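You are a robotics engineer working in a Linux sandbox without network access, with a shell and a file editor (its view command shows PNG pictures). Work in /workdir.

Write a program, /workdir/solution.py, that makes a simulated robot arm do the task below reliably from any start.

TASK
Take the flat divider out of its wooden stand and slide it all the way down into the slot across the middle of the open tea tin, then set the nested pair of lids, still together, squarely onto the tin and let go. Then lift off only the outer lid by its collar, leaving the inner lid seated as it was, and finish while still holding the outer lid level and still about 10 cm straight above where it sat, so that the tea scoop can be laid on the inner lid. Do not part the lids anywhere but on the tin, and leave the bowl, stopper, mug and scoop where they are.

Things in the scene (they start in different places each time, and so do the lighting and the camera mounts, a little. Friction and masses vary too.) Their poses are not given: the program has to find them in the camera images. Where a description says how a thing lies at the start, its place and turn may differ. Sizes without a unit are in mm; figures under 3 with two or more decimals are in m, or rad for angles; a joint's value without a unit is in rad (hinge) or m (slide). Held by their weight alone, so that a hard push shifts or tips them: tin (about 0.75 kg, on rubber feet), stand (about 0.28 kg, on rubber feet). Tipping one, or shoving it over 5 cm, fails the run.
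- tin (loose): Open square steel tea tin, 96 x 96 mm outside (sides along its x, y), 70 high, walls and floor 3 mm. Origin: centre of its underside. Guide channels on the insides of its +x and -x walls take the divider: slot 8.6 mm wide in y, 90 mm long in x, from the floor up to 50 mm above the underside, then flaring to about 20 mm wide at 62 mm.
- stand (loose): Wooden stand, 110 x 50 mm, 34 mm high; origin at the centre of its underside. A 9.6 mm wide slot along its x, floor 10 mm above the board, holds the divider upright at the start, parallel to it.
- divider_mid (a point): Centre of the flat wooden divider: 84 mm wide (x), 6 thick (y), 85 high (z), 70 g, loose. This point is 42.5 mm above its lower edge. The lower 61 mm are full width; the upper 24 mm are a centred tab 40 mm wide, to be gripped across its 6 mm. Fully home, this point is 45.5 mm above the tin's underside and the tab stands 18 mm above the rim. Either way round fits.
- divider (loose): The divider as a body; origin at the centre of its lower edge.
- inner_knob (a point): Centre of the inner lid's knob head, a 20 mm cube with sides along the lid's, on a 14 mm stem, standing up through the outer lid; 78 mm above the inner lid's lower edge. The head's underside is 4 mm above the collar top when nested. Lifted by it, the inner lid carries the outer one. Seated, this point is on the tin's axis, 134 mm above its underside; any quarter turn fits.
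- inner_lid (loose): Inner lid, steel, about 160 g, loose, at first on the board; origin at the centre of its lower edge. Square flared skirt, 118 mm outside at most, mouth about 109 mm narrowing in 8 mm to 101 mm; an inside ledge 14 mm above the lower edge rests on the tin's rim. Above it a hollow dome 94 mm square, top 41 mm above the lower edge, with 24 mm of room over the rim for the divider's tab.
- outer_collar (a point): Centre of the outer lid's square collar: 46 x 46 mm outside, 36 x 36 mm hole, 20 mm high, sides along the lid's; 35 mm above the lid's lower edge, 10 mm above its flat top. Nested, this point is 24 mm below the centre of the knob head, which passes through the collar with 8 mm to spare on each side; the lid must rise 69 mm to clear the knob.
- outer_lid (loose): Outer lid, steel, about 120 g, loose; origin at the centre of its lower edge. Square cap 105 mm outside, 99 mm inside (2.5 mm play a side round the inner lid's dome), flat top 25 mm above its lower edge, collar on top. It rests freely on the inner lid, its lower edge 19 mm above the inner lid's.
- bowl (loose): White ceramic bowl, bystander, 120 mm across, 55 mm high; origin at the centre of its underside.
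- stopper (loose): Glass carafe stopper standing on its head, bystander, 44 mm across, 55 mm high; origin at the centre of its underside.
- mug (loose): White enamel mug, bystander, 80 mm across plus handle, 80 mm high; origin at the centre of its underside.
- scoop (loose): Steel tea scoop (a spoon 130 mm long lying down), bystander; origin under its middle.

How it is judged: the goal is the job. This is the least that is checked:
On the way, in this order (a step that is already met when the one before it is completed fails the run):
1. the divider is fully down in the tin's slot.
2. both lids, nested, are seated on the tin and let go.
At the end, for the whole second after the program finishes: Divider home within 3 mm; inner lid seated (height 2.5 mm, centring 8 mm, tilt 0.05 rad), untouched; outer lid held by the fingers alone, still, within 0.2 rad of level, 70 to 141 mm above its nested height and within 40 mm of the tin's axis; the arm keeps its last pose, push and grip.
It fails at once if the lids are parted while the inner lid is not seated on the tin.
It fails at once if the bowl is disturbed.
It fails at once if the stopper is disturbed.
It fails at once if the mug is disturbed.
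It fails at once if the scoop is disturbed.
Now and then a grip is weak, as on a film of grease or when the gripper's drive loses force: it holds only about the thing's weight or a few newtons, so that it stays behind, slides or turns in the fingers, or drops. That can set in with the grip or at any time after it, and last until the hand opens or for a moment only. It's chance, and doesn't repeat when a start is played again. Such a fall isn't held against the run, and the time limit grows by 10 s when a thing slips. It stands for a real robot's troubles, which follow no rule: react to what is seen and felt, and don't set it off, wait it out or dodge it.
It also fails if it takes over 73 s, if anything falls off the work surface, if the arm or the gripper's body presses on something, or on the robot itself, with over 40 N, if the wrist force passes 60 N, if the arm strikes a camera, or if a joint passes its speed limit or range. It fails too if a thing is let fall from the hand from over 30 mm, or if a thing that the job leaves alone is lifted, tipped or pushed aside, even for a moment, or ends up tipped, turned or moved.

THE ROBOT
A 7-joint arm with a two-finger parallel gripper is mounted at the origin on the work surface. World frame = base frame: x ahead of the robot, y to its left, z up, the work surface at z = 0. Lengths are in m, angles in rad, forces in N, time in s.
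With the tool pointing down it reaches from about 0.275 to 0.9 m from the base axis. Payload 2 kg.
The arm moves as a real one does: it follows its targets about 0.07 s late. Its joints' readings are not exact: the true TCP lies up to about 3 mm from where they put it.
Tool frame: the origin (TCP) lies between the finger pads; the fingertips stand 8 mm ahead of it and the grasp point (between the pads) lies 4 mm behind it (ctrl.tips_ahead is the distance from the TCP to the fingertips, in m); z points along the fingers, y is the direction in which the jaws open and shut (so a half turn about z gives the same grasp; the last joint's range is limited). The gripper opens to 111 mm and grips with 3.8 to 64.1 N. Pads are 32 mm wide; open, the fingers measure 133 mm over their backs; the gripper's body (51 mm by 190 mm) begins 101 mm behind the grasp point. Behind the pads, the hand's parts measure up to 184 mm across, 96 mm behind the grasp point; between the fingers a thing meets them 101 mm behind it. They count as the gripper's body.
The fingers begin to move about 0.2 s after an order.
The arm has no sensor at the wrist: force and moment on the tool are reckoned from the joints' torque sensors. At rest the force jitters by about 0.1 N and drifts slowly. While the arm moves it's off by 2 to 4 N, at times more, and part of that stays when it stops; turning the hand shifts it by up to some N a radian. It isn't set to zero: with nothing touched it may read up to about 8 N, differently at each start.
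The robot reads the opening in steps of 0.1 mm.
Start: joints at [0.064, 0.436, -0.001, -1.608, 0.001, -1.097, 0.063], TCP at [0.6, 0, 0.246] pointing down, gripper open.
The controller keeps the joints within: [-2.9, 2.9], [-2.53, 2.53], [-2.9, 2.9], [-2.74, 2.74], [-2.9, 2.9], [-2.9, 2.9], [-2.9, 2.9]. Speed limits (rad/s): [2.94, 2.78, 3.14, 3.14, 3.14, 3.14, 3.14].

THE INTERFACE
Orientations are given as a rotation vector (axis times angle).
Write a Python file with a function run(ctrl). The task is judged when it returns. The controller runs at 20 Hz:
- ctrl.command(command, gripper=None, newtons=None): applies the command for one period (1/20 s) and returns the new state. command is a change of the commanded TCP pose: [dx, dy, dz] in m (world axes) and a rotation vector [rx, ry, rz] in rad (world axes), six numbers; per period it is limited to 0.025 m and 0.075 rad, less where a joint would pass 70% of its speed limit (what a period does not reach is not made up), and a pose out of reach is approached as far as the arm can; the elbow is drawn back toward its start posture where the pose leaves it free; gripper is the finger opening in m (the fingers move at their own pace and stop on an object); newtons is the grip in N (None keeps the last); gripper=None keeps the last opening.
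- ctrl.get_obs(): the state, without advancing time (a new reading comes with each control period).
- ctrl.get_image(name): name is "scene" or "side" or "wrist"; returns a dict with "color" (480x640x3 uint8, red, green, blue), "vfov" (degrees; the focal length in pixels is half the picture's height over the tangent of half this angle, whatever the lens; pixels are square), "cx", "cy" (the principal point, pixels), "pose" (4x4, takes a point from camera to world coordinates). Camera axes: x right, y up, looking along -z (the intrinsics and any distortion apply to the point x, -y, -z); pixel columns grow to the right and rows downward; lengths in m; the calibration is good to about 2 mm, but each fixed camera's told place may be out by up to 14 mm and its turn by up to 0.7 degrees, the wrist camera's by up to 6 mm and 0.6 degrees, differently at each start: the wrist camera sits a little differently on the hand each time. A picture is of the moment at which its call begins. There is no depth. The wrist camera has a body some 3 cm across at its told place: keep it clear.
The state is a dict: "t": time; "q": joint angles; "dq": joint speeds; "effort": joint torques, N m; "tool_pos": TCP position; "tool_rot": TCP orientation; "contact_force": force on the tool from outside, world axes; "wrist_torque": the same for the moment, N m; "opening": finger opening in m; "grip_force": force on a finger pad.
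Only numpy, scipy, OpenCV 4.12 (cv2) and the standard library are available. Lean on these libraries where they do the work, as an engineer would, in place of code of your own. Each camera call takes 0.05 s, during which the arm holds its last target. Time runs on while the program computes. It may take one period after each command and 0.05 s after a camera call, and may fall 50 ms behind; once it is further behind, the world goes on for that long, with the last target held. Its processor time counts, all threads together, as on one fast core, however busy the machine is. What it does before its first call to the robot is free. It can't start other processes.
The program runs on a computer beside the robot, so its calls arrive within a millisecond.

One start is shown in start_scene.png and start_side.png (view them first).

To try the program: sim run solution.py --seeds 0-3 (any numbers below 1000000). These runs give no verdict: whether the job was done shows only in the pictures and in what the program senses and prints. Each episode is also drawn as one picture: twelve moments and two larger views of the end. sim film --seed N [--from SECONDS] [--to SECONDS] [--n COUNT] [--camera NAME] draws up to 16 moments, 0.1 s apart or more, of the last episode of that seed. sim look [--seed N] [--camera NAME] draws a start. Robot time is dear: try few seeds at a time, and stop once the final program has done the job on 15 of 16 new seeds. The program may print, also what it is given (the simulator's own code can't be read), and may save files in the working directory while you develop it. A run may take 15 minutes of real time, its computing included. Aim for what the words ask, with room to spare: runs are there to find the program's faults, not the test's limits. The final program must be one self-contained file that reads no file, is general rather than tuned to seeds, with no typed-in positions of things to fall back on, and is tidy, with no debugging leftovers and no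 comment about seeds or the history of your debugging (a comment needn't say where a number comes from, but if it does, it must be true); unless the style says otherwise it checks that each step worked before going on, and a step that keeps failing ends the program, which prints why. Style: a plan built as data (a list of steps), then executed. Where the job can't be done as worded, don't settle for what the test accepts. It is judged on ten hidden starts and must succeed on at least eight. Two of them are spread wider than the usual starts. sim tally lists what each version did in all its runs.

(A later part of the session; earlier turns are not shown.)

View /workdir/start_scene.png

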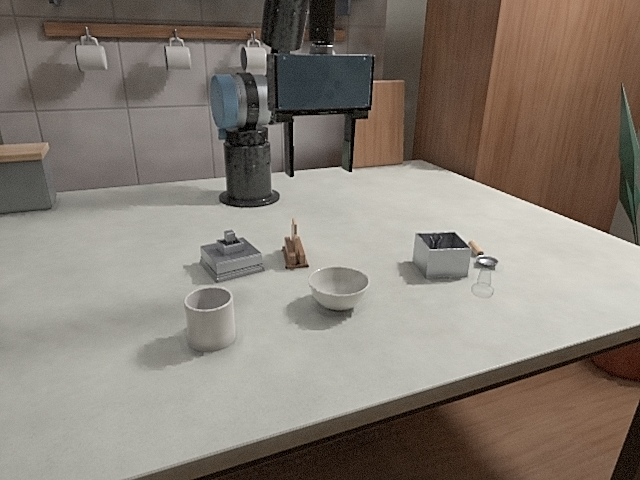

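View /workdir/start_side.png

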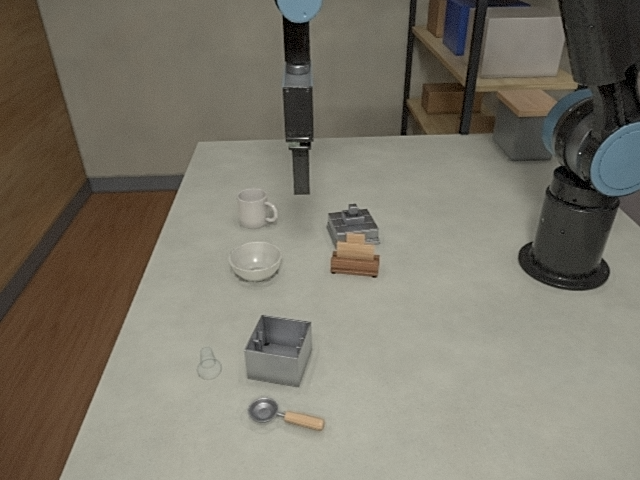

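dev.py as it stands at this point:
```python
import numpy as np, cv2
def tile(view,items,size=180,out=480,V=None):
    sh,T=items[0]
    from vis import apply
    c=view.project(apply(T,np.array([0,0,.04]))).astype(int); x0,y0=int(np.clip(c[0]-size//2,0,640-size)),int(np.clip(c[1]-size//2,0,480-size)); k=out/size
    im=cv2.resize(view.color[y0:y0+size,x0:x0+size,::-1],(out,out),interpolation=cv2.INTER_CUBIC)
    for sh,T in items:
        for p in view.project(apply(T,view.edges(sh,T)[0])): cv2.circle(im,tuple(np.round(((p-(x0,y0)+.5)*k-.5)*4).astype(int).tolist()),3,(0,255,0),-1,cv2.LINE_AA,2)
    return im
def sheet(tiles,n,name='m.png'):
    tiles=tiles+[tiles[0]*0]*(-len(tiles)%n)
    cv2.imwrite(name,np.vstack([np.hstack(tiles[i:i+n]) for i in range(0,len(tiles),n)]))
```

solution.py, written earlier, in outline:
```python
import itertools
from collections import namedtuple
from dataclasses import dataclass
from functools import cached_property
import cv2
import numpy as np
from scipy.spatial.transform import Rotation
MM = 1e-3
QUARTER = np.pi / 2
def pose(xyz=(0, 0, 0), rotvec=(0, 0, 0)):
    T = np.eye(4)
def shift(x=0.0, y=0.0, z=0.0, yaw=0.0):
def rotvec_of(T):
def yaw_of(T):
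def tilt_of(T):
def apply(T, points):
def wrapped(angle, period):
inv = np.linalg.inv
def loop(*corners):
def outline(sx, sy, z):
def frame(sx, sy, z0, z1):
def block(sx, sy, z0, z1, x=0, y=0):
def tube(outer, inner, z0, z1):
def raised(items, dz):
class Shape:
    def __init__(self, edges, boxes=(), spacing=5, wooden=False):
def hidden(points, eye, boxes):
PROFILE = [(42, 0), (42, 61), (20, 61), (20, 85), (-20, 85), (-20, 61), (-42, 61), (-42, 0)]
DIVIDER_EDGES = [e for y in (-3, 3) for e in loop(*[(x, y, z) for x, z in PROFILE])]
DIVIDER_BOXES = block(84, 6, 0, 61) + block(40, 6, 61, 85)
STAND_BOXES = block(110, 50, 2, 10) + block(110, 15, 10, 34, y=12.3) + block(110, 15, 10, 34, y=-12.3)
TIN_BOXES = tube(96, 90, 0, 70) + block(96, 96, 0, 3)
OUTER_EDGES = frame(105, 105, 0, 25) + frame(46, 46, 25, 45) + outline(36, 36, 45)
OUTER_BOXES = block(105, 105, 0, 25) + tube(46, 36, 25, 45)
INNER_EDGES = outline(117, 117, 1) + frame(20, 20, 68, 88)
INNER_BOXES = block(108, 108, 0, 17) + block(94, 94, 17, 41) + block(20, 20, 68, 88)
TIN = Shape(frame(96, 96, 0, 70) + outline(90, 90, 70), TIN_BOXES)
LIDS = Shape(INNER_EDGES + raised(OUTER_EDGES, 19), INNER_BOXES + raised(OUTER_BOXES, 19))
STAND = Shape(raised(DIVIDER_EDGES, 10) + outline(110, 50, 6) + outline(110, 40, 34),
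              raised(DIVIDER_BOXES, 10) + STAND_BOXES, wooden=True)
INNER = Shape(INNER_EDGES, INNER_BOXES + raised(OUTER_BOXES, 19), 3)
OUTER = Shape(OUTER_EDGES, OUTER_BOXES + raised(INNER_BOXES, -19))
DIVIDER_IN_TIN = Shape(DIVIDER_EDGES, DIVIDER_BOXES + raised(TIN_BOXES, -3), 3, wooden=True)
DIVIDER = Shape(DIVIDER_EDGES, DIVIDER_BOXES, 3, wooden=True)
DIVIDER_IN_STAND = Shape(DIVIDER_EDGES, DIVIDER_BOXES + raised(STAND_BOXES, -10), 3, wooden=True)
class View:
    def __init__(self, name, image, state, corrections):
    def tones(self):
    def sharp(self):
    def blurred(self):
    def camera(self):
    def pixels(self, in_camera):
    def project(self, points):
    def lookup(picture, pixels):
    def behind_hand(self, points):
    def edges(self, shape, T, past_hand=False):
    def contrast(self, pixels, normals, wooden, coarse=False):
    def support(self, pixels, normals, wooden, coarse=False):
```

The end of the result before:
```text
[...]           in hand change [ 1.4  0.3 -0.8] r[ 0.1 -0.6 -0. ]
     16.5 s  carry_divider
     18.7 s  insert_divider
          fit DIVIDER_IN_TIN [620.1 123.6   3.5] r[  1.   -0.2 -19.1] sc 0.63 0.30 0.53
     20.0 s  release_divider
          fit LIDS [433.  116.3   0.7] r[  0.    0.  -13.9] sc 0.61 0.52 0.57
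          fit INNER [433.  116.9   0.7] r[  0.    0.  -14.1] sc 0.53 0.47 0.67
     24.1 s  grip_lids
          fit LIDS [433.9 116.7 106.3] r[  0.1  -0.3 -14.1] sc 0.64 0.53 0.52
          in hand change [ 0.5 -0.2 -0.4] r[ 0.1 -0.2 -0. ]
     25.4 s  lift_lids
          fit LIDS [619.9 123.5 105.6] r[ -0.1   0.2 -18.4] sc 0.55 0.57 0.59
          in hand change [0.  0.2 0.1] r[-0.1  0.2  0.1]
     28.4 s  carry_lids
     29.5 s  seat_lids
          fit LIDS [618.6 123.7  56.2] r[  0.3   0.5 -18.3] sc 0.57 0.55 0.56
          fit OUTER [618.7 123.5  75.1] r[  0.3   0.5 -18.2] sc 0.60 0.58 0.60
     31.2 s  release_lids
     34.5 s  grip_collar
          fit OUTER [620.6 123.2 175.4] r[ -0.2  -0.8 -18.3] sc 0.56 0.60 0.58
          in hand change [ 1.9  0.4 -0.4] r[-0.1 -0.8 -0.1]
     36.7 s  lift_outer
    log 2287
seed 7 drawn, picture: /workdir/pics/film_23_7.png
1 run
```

View /workdir/pics/film_23_7.png

```bash
cd /workdir; cat > show.py <<'E'
import sys,pickle,numpy as np,cv2
import solution as S
from dev import sheet
def tile(view,sh,T,size,out=320):
    c=view.project(S.apply(T,np.array([0,0,.04]))).astype(int); x0,y0=int(np.clip(c[0]-size//2,0,640-size)),int(np.clip(c[1]-size//2,0,480-size)); k=out/size
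    im=cv2.resize(view.color[y0:y0+size,x0:x0+size,::-1],(out,out),interpolation=cv2.INTER_CUBIC)
    for p in view.project(S.apply(T,view.edges(sh,T)[0])): cv2.circle(im,tuple(np.round(((p-(x0,y0)+.5)*k-.5)*4).astype(int).tolist()),2,(0,255,0),-1,cv2.LINE_AA,2)
    return im
L=pickle.load(open(f'data/run_{sys.argv[1]}.pkl','rb')); t0=float(sys.argv[2]); t1=float(sys.argv[3])
tiles=[]
for t,nm,T,idx,C,shd in L['fits']:
    if not t0<=t<=t1: continue
    sh=S.Shape.__new__(S.Shape); sh.__dict__=shd
    for i in idx[-3:]:
        n,im,o=L['images'][i]; x=tile(S.View(n,im,o,C),sh,T,260 if n=='wrist' else 110); cv2.putText(x,f'{t:.1f} {nm}',(3,14),0,.5,(0,255,255)); tiles.append(x)
sheet(tiles,6)
E
cat > force.py <<'E'
import sys,pickle,numpy as np
np.set_printoptions(precision=1,suppress=True,linewidth=170)
L=pickle.load(open(f'data/run_{sys.argv[1]}.pkl','rb')); t0=float(sys.argv[2]); t1=float(sys.argv[3])
for o in L['states'][::int(sys.argv[4]) if len(sys.argv)>4 else 1]:
    if t0<=o['t']<=t1: print('%.2f'%o['t'],o['tool_pos']*1e3,o['contact_force'],np.array(o['wrist_torque'])*10,'%.1f %.1f'%(o['opening']*1e3,o['grip_force']))
E
python3 show.py 2287 12 40; python3 force.py 2287 10.5 13.5 2;echo; python3 force.py 2287 16.4 19.3; echo; python3 force.py 2287 28.3 30;echo; python3 force.py 2287 33.5 37 2
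```

View /workdir/m.png

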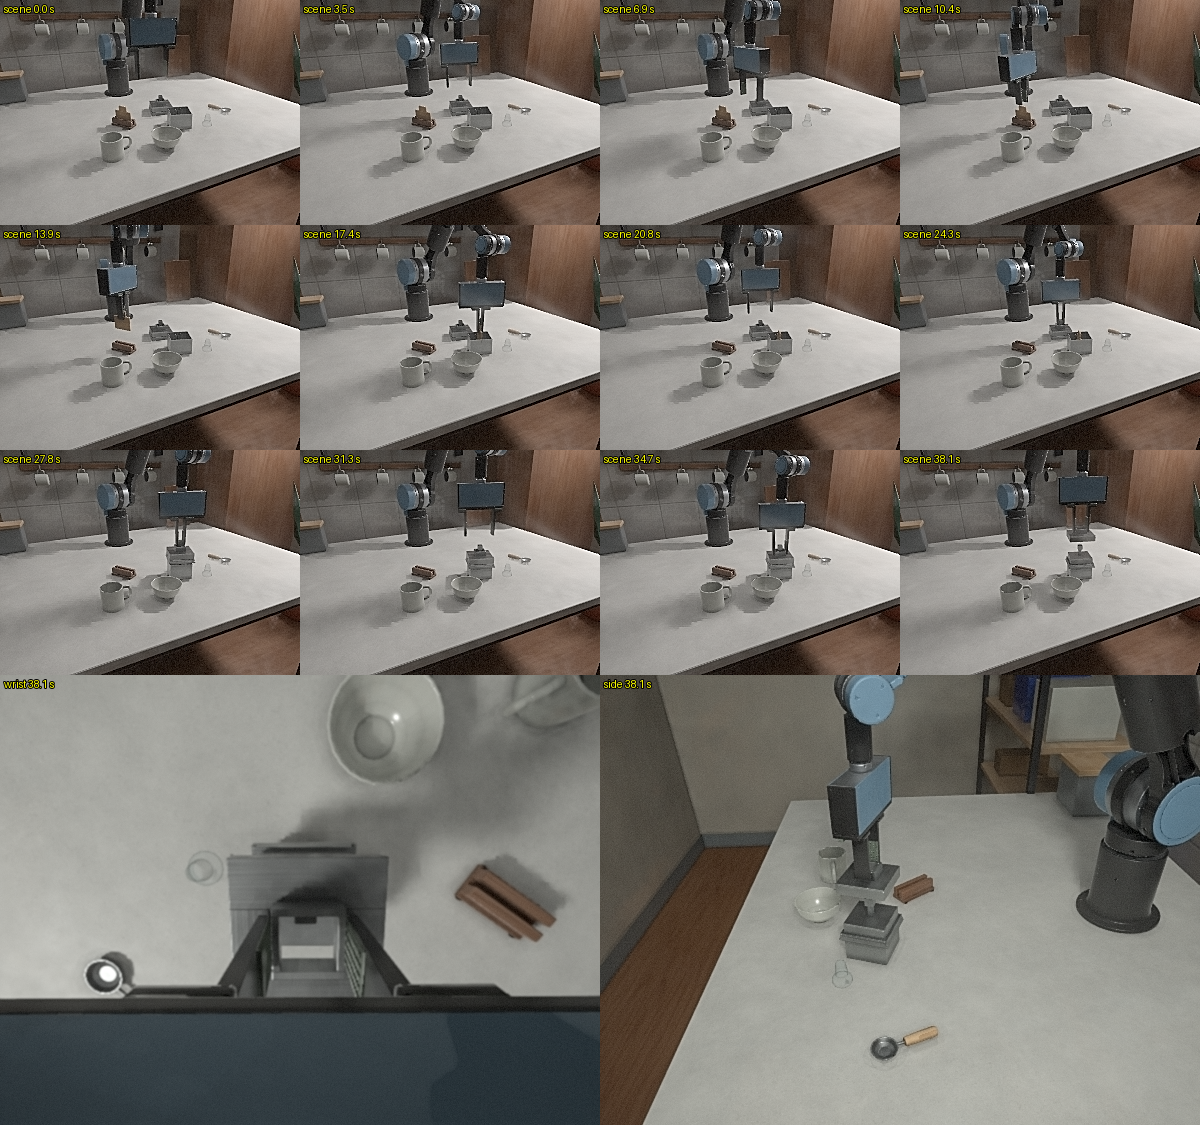

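```text
10.55 [ 517.1 -113.4  113.3] [-0.2 -1.1  0.9] [-1.   0.4  0.3] 30.0 0.0
10.65 [ 515.8 -112.8  103.7] [-0.2 -1.6  0.7] [-1.4  0.1 -0.2] 30.0 0.0
10.75 [ 514.8 -112.5   94.4] [-0.8 -2.2  0.5] [-2.2  0.6  0.1] 30.0 0.0
10.85 [ 514.7 -112.5   86.7] [-0.4 -1.7  1.1] [-1.5  0.1 -0.1] 30.0 0.0
10.95 [ 514.9 -112.5   79.4] [ 0.1 -1.2  1.1] [-0.6 -0.3 -0.3] 30.0 0.0
11.05 [ 514.9 -112.5   72.2] [ 0.1 -1.   0.1] [-0.9 -0.2 -0.2] 30.0 0.0
11.15 [ 514.  -112.3   68. ] [ 0.3 -1.6  0.3] [-1.5 -0.5 -0.4] 30.0 0.0
11.25 [ 513.5 -112.3   67.8] [-0.  -1.5  0.5] [-1.5 -0.3 -0.3] 30.0 0.0
11.35 [ 514.5 -112.5   68.8] [ 0.6 -2.1  0.3] [-2.3 -0.8 -0.8] 30.0 0.0
11.45 [ 515.6 -112.7   69.7] [ 0.9 -2.6  0. ] [-3.  -1.  -0.8] 30.0 0.0
11.55 [ 515.8 -112.6   70.1] [ 0.9 -2.8 -0.1] [-3.3 -1.1 -1. ] 30.0 0.0
11.65 [ 515.8 -112.6   70.1] [ 1.1 -2.8  0.1] [-3.2 -1.3 -1.1] 30.0 0.0
11.75 [ 515.4 -112.5   69.3] [ 1.2 -2.9  0.2] [-3.2 -1.3 -1.1] 30.0 0.0
11.85 [ 514.7 -112.4   68.4] [ 0.9 -2.7 -0.1] [-3.1 -1.1 -1. ] 30.0 0.0
11.95 [ 514.5 -112.4   68.1] [ 0.9 -2.6 -0.1] [-3.3 -1.1 -1. ] 30.0 0.0
12.05 [ 514.6 -112.4   68.2] [ 1.  -2.7 -0.2] [-3.2 -1.  -1. ] 30.0 0.0
12.15 [ 514.6 -112.4   68.3] [ 1.  -2.8 -0.2] [-3.3 -1.1 -1.1] 12.1 0.0
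12.25 [ 514.6 -112.4   68.3] [ 1.1 -2.8  0.4] [-3.2 -1.2 -1.1] 6.0 20.0
12.35 [ 514.6 -112.4   68.3] [ 1.1 -2.8  0.6] [-3.1 -1.3 -1.2] 6.0 20.0
12.45 [ 514.5 -112.4   68.3] [ 1.1 -2.8 -0.9] [-3.3 -1.3 -1.1] 6.0 20.0
12.55 [ 513.4 -112.2   69.5] [ 0.9 -2.4 -2.1] [-3.  -1.2 -0.9] 6.0 20.0
12.65 [ 512.9 -112.2   76.4] [ 0.9 -1.2 -1.6] [-1.6 -1.2 -0.8] 6.0 20.0
12.75 [ 513.8 -112.3   89.4] [ 0.6 -0.8 -0.5] [-0.6 -0.9 -0.6] 6.0 20.0
12.85 [ 515.  -112.5  103.3] [ 0.6 -1.3 -1.4] [-2.2 -0.7 -0.6] 6.0 20.0
12.95 [ 515.1 -112.5  115.6] [-0.5 -1.2 -0.6] [-1.6  0.4  0.2] 6.0 20.0
13.05 [ 514.7 -112.4  126.8] [-0.7 -1.2 -0.7] [-1.5  0.8  0.3] 6.0 20.0
13.15 [ 514.5 -112.4  138.1] [-0.6 -1.6 -0.5] [-1.8  0.6  0.1] 6.0 20.0
13.25 [ 514.5 -112.4  149.7] [-0.1 -1.8 -0.8] [-2.3  0.1 -0.2] 6.0 20.0
13.35 [ 515.  -112.5  159.5] [-0.3 -2.1  0.3] [-2.3  0.4 -0.1] 6.0 20.0
13.45 [ 515.3 -112.5  163.9] [-0.2 -2.1  0.4] [-2.1  0.1 -0.1] 6.0 20.0

16.40 [619.1 123.6 137.1] [ 0.9 -3.3 -0.6] [-3.8 -1.3 -2.2] 6.0 20.0
16.45 [619.1 123.4 136.8] [ 1.2 -3.3 -0.6] [-3.7 -1.4 -2.3] 6.0 20.0
16.50 [619.  123.2 136.6] [ 1.  -3.2 -0.6] [-3.7 -1.2 -2.3] 6.0 20.0
16.55 [619.  123.1 136.3] [ 1.  -3.  -0.6] [-3.5 -1.3 -2. ] 6.0 20.0
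16.60 [619.1 123.1 136. ] [ 0.8 -3.1 -0.5] [-3.5 -1.  -2.1] 6.0 20.0
16.65 [619.3 123.2 135.5] [ 0.9 -3.2 -0.1] [-3.7 -1.1 -2.2] 6.0 20.0
16.70 [619.6 123.2 134.3] [ 1.2 -3.3 -0.3] [-3.7 -1.4 -2.3] 6.0 20.0
16.75 [619.6 123.3 132.2] [ 1.3 -3.3 -0.2] [-3.8 -1.7 -2.3] 6.0 20.0
16.80 [619.4 123.3 129.3] [ 1.6 -3.8 -0.4] [-4.4 -2.  -2.8] 6.0 20.0
16.85 [619.1 123.2 126.2] [ 1.8 -4.  -0.4] [-4.3 -2.3 -2.8] 6.0 20.0
16.90 [618.9 123.2 123.2] [ 1.5 -3.7 -0.6] [-4.2 -1.8 -2.7] 6.0 20.0
16.95 [618.8 123.1 120.3] [ 1.1 -4.2 -0.6] [-5.1 -1.6 -2.8] 6.0 20.0
17.00 [618.7 123.1 117.6] [ 1.3 -4.8 -0.5] [-5.3 -1.6 -3.1] 6.0 20.0
17.05 [618.8 123.1 115.2] [ 1.4 -4.3 -0.8] [-5.  -1.6 -3. ] 6.0 20.0
17.10 [618.8 123.1 112.8] [ 1.4 -4.2 -0.7] [-4.9 -1.7 -2.9] 6.0 20.0
17.15 [618.9 123.1 110.4] [ 0.9 -4.5 -0.7] [-4.9 -1.2 -2.8] 6.0 20.0
17.20 [619.  123.1 108. ] [ 1.2 -3.9 -0.5] [-4.5 -1.4 -2.7] 6.0 20.0
17.25 [619.  123.1 105.6] [ 1.5 -4.1 -0. ] [-4.6 -2.3 -2.9] 6.0 20.0
17.30 [619.  123.1 103.2] [ 1.4 -4.   0.3] [-4.5 -2.1 -2.7] 6.0 20.0
17.35 [619.  123.1 100.7] [ 0.8 -4.   0.1] [-4.4 -1.4 -2.6] 6.0 20.0
17.40 [619.  123.1  98.2] [ 0.9 -4.1  0. ] [-4.5 -1.5 -2.7] 6.0 20.0
17.45 [619.  123.1  95.7] [ 1.1 -4.3 -0.4] [-4.7 -1.4 -2.8] 6.0 20.0
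17.50 [619.  123.1  93.2] [ 1.4 -4.4 -0.6] [-4.9 -1.8 -3.1] 6.0 20.0
17.55 [619.  123.1  90.7] [ 1.6 -3.9 -0.4] [-4.5 -2.2 -2.8] 6.0 20.0
17.60 [619.  123.1  88.2] [ 1.3 -3.5 -0. ] [-3.8 -2.  -2.5] 6.0 20.0
17.65 [619.  123.1  85.8] [ 1.7 -3.7  0.1] [-3.9 -2.6 -2.7] 6.0 20.0
17.70 [619.  123.1  83.3] [ 1.6 -4.  -0.4] [-4.6 -2.1 -2.7] 6.0 20.0
17.75 [619.  123.1  80.8] [ 1.5 -3.8 -0.3] [-4.2 -2.  -2.7] 6.0 20.0
17.80 [619.  123.1  78.3] [ 1.1 -3.6 -0.7] [-4.2 -1.3 -2.6] 6.0 20.0
17.85 [619.  123.1  75.9] [ 1.1 -3.2 -0.7] [-3.7 -1.5 -2.3] 6.0 20.0
17.90 [619.  123.1  73.4] [ 1.1 -2.9 -0.3] [-3.4 -1.4 -2.1] 6.0 20.0
17.95 [619.  123.1  70.9] [ 0.8 -3.1 -0.1] [-3.4 -1.4 -2. ] 6.0 20.0
18.00 [618.9 123.1  68.6] [ 1.  -3.5  0.1] [-3.8 -1.7 -2.4] 6.0 20.0
18.05 [618.6 123.1  66.8] [ 0.9 -3.5  0.3] [-3.7 -1.9 -2.3] 6.0 20.0
18.10 [618.4 123.   65.8] [ 0.7 -3.7  0.1] [-4.  -1.6 -2.5] 6.0 20.0
18.15 [618.5 123.   65.6] [ 0.4 -3.6  0.5] [-4.  -1.5 -2.4] 6.0 20.0
18.20 [618.9 123.1  65.5] [ 0.6 -3.9  0.5] [-4.2 -1.4 -2.5] 6.0 20.0
18.25 [619.2 123.1  65.3] [ 0.5 -4.   0.6] [-4.2 -1.3 -2.5] 6.0 20.0
18.30 [619.3 123.2  64.9] [ 0.6 -3.9  0.6] [-4.2 -1.5 -2.6] 6.0 20.0
18.35 [619.3 123.2  64.4] [ 0.6 -3.9  0.7] [-4.2 -1.5 -2.5] 6.0 20.0
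18.40 [619.2 123.2  63.6] [ 0.5 -4.1  0.7] [-4.5 -1.5 -2.7] 6.0 20.0
18.45 [619.1 123.2  62.8] [ 0.6 -4.2  0.5] [-4.6 -1.5 -2.8] 6.0 20.0
18.50 [619.1 123.2  61.9] [ 0.6 -3.9  0.3] [-4.2 -1.4 -2.5] 6.0 20.0
18.55 [619.  123.1  61.1] [-1.9 -3.7 14.3] [-3.1  2.6 -2.6] 6.0 20.0
18.60 [619.1 123.1  61.1] [-2.9 -2.9 20.9] [-1.7  6.7 -2.8] 6.0 20.0
18.65 [619.2 123.1  61.1] [-2.1 -3.1 15.6] [-2.5  4.7 -2.7] 6.0 20.0
18.70 [619.3 123.1  61.1] [-1.9 -3.6 13.2] [-3.7  4.1 -2.7] 6.0 20.0
18.75 [619.4 123.1  61.1] [-2.1 -3.6 15.1] [-3.5  4.9 -2.6] 6.0 20.0
18.80 [619.5 123.1  61.1] [-2.  -3.4 15.6] [-3.4  4.9 -2.7] 6.0 20.0
18.85 [619.5 123.1  61.1] [-1.7 -3.7 13.6] [-3.9  4.2 -2.6] 6.0 20.0
18.90 [619.6 123.1  61.1] [-1.8 -3.8 13.2] [-4.2  4.2 -2.5] 6.0 20.0
18.95 [619.5 123.1  60.8] [ 0.7 -4.3  1.3] [-4.8 -1.3 -2.8] 12.2 0.0
19.00 [619.  123.1  60.5] [ 0.4 -4.4  0.3] [-5.  -1.  -2.8] 20.9 0.0
19.05 [618.7 123.1  60.3] [ 0.4 -4.5  0.1] [-5.1 -0.9 -2.9] 24.3 0.0
19.10 [618.6 123.1  60.2] [ 0.8 -4.8  0.2] [-5.2 -1.  -2.9] 25.4 0.0
19.15 [618.7 123.   60.2] [ 0.8 -4.7 -0.2] [-5.4 -1.  -3. ] 25.7 0.0
19.20 [618.5 123.   60.9] [ 1.3 -4.2 -0.8] [-5.  -1.4 -2.9] 25.9 0.0
19.25 [617.5 122.7  63. ] [ 1.1 -4.1 -1. ] [-4.6 -1.4 -2.6] 26.0 0.0
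19.30 [616.6 122.5  67.5] [ 1.3 -3.7 -2.3] [-4.3 -1.1 -2.4] 26.0 0.0

28.32 [619.5 123.7 157.9] [ 1.4 -4.6 -2.3] [-5.1 -1.8 -3.2] 19.8 30.0
28.38 [619.2 123.7 157.5] [ 1.4 -4.6 -2.3] [-5.2 -1.7 -3.3] 19.8 30.0
28.43 [619.  123.6 157.2] [ 1.4 -4.5 -2.3] [-5.2 -1.8 -3.3] 19.8 30.0
28.48 [618.9 123.6 156.9] [ 1.4 -4.7 -2. ] [-5.3 -1.8 -3.2] 19.8 30.0
28.52 [618.9 123.6 156.6] [ 1.2 -4.5 -1.6] [-4.9 -1.8 -3.1] 19.8 30.0
28.57 [619.1 123.6 155.9] [ 1.2 -4.2 -1.3] [-4.7 -1.9 -3. ] 19.8 30.0
28.62 [619.3 123.7 154.4] [ 1.6 -3.9 -1.4] [-4.4 -2.2 -3. ] 19.8 30.0
28.68 [619.2 123.7 152.1] [ 1.5 -3.8 -1.8] [-4.2 -2.2 -2.8] 19.8 30.0
28.73 [619.  123.6 149.4] [ 1.2 -3.5 -2.2] [-4.  -1.7 -2.5] 19.8 30.0
28.77 [618.7 123.6 146.5] [ 1.  -3.4 -2.6] [-3.8 -1.2 -2.4] 19.8 30.0
28.82 [618.5 123.5 143.8] [ 1.2 -3.3 -2.6] [-3.9 -1.4 -2.4] 19.8 30.0
28.88 [618.4 123.5 141.5] [ 1.1 -3.4 -2.8] [-3.9 -1.3 -2.3] 19.8 30.0
28.93 [618.3 123.5 139.8] [ 1.  -3.5 -2.5] [-3.9 -1.6 -2.4] 19.8 30.0
28.98 [618.2 123.4 139. ] [ 1.  -3.6 -2.4] [-3.9 -1.5 -2.5] 19.8 30.0
29.02 [618.3 123.4 138.9] [ 1.1 -3.6 -2.2] [-4.1 -1.4 -2.3] 19.8 30.0
29.07 [618.7 123.5 138.8] [ 1.3 -3.5 -2.2] [-3.9 -1.7 -2.4] 19.8 30.0
29.12 [618.9 123.6 138.6] [ 1.6 -3.4 -2.3] [-3.7 -2.  -2.5] 19.8 30.0
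29.18 [619.  123.6 138.3] [ 1.7 -3.5 -2.1] [-3.9 -2.  -2.6] 19.8 30.0
29.23 [619.  123.6 137.8] [ 1.2 -3.4 -2.2] [-3.8 -1.5 -2.5] 19.8 30.0
29.27 [619.  123.6 137.1] [ 1.3 -3.4 -2.2] [-4.  -1.4 -2.4] 19.8 30.0
29.32 [618.9 123.6 136.4] [-0.8 -3.6 10.7] [-2.5  2.3 -2.7] 19.9 30.0
29.38 [619.2 123.5 136.3] [-1.1 -2.9 16.1] [-1.2  4.1 -2.6] 19.9 30.0
29.43 [619.3 123.5 136.3] [-0.8 -3.  13.4] [-1.5  3.3 -2.6] 19.8 30.0
29.48 [619.3 123.5 136.3] [-1.1 -3.1 14.4] [-1.8  3.8 -2.6] 19.9 30.0
29.52 [619.4 123.5 136.3] [-1.1 -3.  15.1] [-1.7  4.  -2.6] 19.9 30.0
29.57 [619.4 123.5 136.3] [-1.4 -3.2 15.9] [-1.5  4.4 -2.6] 19.9 30.0
29.62 [619.5 123.5 136.3] [-1.6 -3.  16.8] [-1.5  4.7 -2.7] 19.9 30.0
29.68 [619.5 123.4 136.3] [-1.7 -3.  17.5] [-1.4  5.1 -2.6] 19.9 30.0
29.73 [619.5 123.5 135.9] [ 1.8 -3.7  0.6] [-4.1 -2.1 -2.5] 26.1 0.0
29.77 [619.2 123.6 135.7] [ 1.1 -3.7  0.3] [-4.2 -1.4 -2.6] 37.7 0.0
29.82 [619.  123.6 135.5] [ 1.1 -3.6  0.1] [-4.1 -1.4 -2.5] 45.8 0.0
29.88 [618.9 123.6 135.4] [ 1.1 -3.6  0.2] [-4.1 -1.3 -2.6] 48.6 0.0
29.93 [618.9 123.5 135.4] [ 1.2 -3.6  0.2] [-4.1 -1.5 -2.6] 49.5 0.0
29.98 [618.9 123.5 135.4] [ 1.2 -3.6  0.1] [-4.  -1.5 -2.5] 49.8 0.0

33.52 [618.7 123.9 114.3] [ 1.3 -3.9  0.3] [-4.5 -1.7 -2.8] 70.0 0.0
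33.62 [619.2 123.4 114.5] [ 1.4 -3.9  0. ] [-4.5 -1.7 -2.8] 70.0 0.0
33.73 [619.2 123.2 114.5] [ 1.4 -4.   0.1] [-4.6 -1.6 -2.8] 70.0 0.0
33.83 [619.3 123.3 114.5] [ 1.5 -4.   0.1] [-4.6 -1.7 -2.8] 70.0 0.0
33.92 [619.3 123.4 114.4] [ 1.4 -4.1  0.2] [-4.6 -1.7 -2.9] 70.0 0.0
34.02 [619.1 123.4 113.9] [ 1.4 -4.1  0.2] [-4.5 -1.7 -2.9] 70.0 0.0
34.12 [619.  123.4 113.5] [ 1.4 -4.   0.5] [-4.5 -1.9 -2.8] 70.0 0.0
34.23 [618.9 123.4 113.3] [ 1.4 -4.   0.6] [-4.5 -1.9 -2.8] 70.0 0.0
34.33 [618.9 123.5 113.3] [ 1.5 -4.2  0.6] [-4.5 -1.8 -2.8] 52.1 0.0
34.42 [619.  123.5 113.3] [ 1.4 -4.3  0.8] [-5.  -2.  -2.9] 45.9 25.0
34.52 [619.  123.5 113.3] [ 1.4 -4.4  1.1] [-4.9 -1.7 -3. ] 45.9 25.0
34.62 [619.  123.5 113.3] [ 1.5 -4.5  1.1] [-5.1 -1.8 -2.9] 45.9 25.0
34.73 [617.8 123.3 113.7] [ 1.  -3.9 -1.3] [-4.6 -1.4 -2.8] 45.9 25.0
34.83 [617.2 123.1 117.2] [ 0.4 -4.2 -1.6] [-4.8 -0.6 -2.7] 45.9 25.0
34.92 [618.2 123.3 122.4] [ 0.5 -5.  -1.8] [-6.  -0.1 -3.2] 45.9 25.0
35.02 [618.6 123.4 127.2] [ 1.2 -4.4 -2. ] [-5.5 -0.9 -3.1] 45.9 25.0
35.12 [618.6 123.4 131.1] [ 1.2 -5.5 -2. ] [-6.4 -0.7 -3.7] 45.9 25.0
35.23 [618.6 123.4 134.8] [ 1.  -5.3 -2.1] [-6.1 -0.6 -3.4] 45.9 25.0
35.33 [618.8 123.4 137.9] [ 0.7 -5.3 -0.9] [-5.9 -0.7 -3.4] 45.9 25.0
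35.42 [618.9 123.4 138.8] [ 0.9 -5.3 -1.1] [-5.9 -0.9 -3.4] 45.9 25.0
35.52 [618.1 123.3 139.7] [ 0.9 -4.9 -2. ] [-5.8 -1.  -3.3] 45.9 25.0
35.62 [617.7 123.2 145.1] [ 1.  -4.5 -1.8] [-5.3 -1.1 -3.1] 45.9 25.0
35.73 [618.4 123.3 155.2] [ 0.7 -4.2 -1.2] [-4.9 -0.9 -2.8] 45.9 25.0
35.83 [619.  123.4 166.1] [ 1.1 -4.  -1.7] [-4.7 -0.9 -2.8] 45.9 25.0
35.92 [619.  123.4 175.7] [ 1.  -4.2 -1.8] [-5.1 -0.5 -2.9] 45.9 25.0
36.02 [618.7 123.4 184.5] [ 0.6 -3.8 -2. ] [-4.6 -0.2 -2.6] 45.9 25.0
36.12 [618.6 123.4 193.5] [ 1.2 -4.4 -1.2] [-5.  -1.4 -3.1] 45.9 25.0
36.23 [618.7 123.4 202.7] [ 1.8 -4.3 -0.9] [-4.8 -2.  -3. ] 45.9 25.0
36.33 [619.  123.4 210.4] [ 0.9 -4.  -0.4] [-4.5 -1.  -2.7] 45.9 25.0
36.42 [619.2 123.5 213.9] [ 0.8 -3.9 -1. ] [-4.5 -0.6 -2.6] 45.9 25.0
36.52 [618.9 123.5 214. ] [ 0.9 -3.8 -1.2] [-4.4 -0.8 -2.6] 45.9 25.0
```

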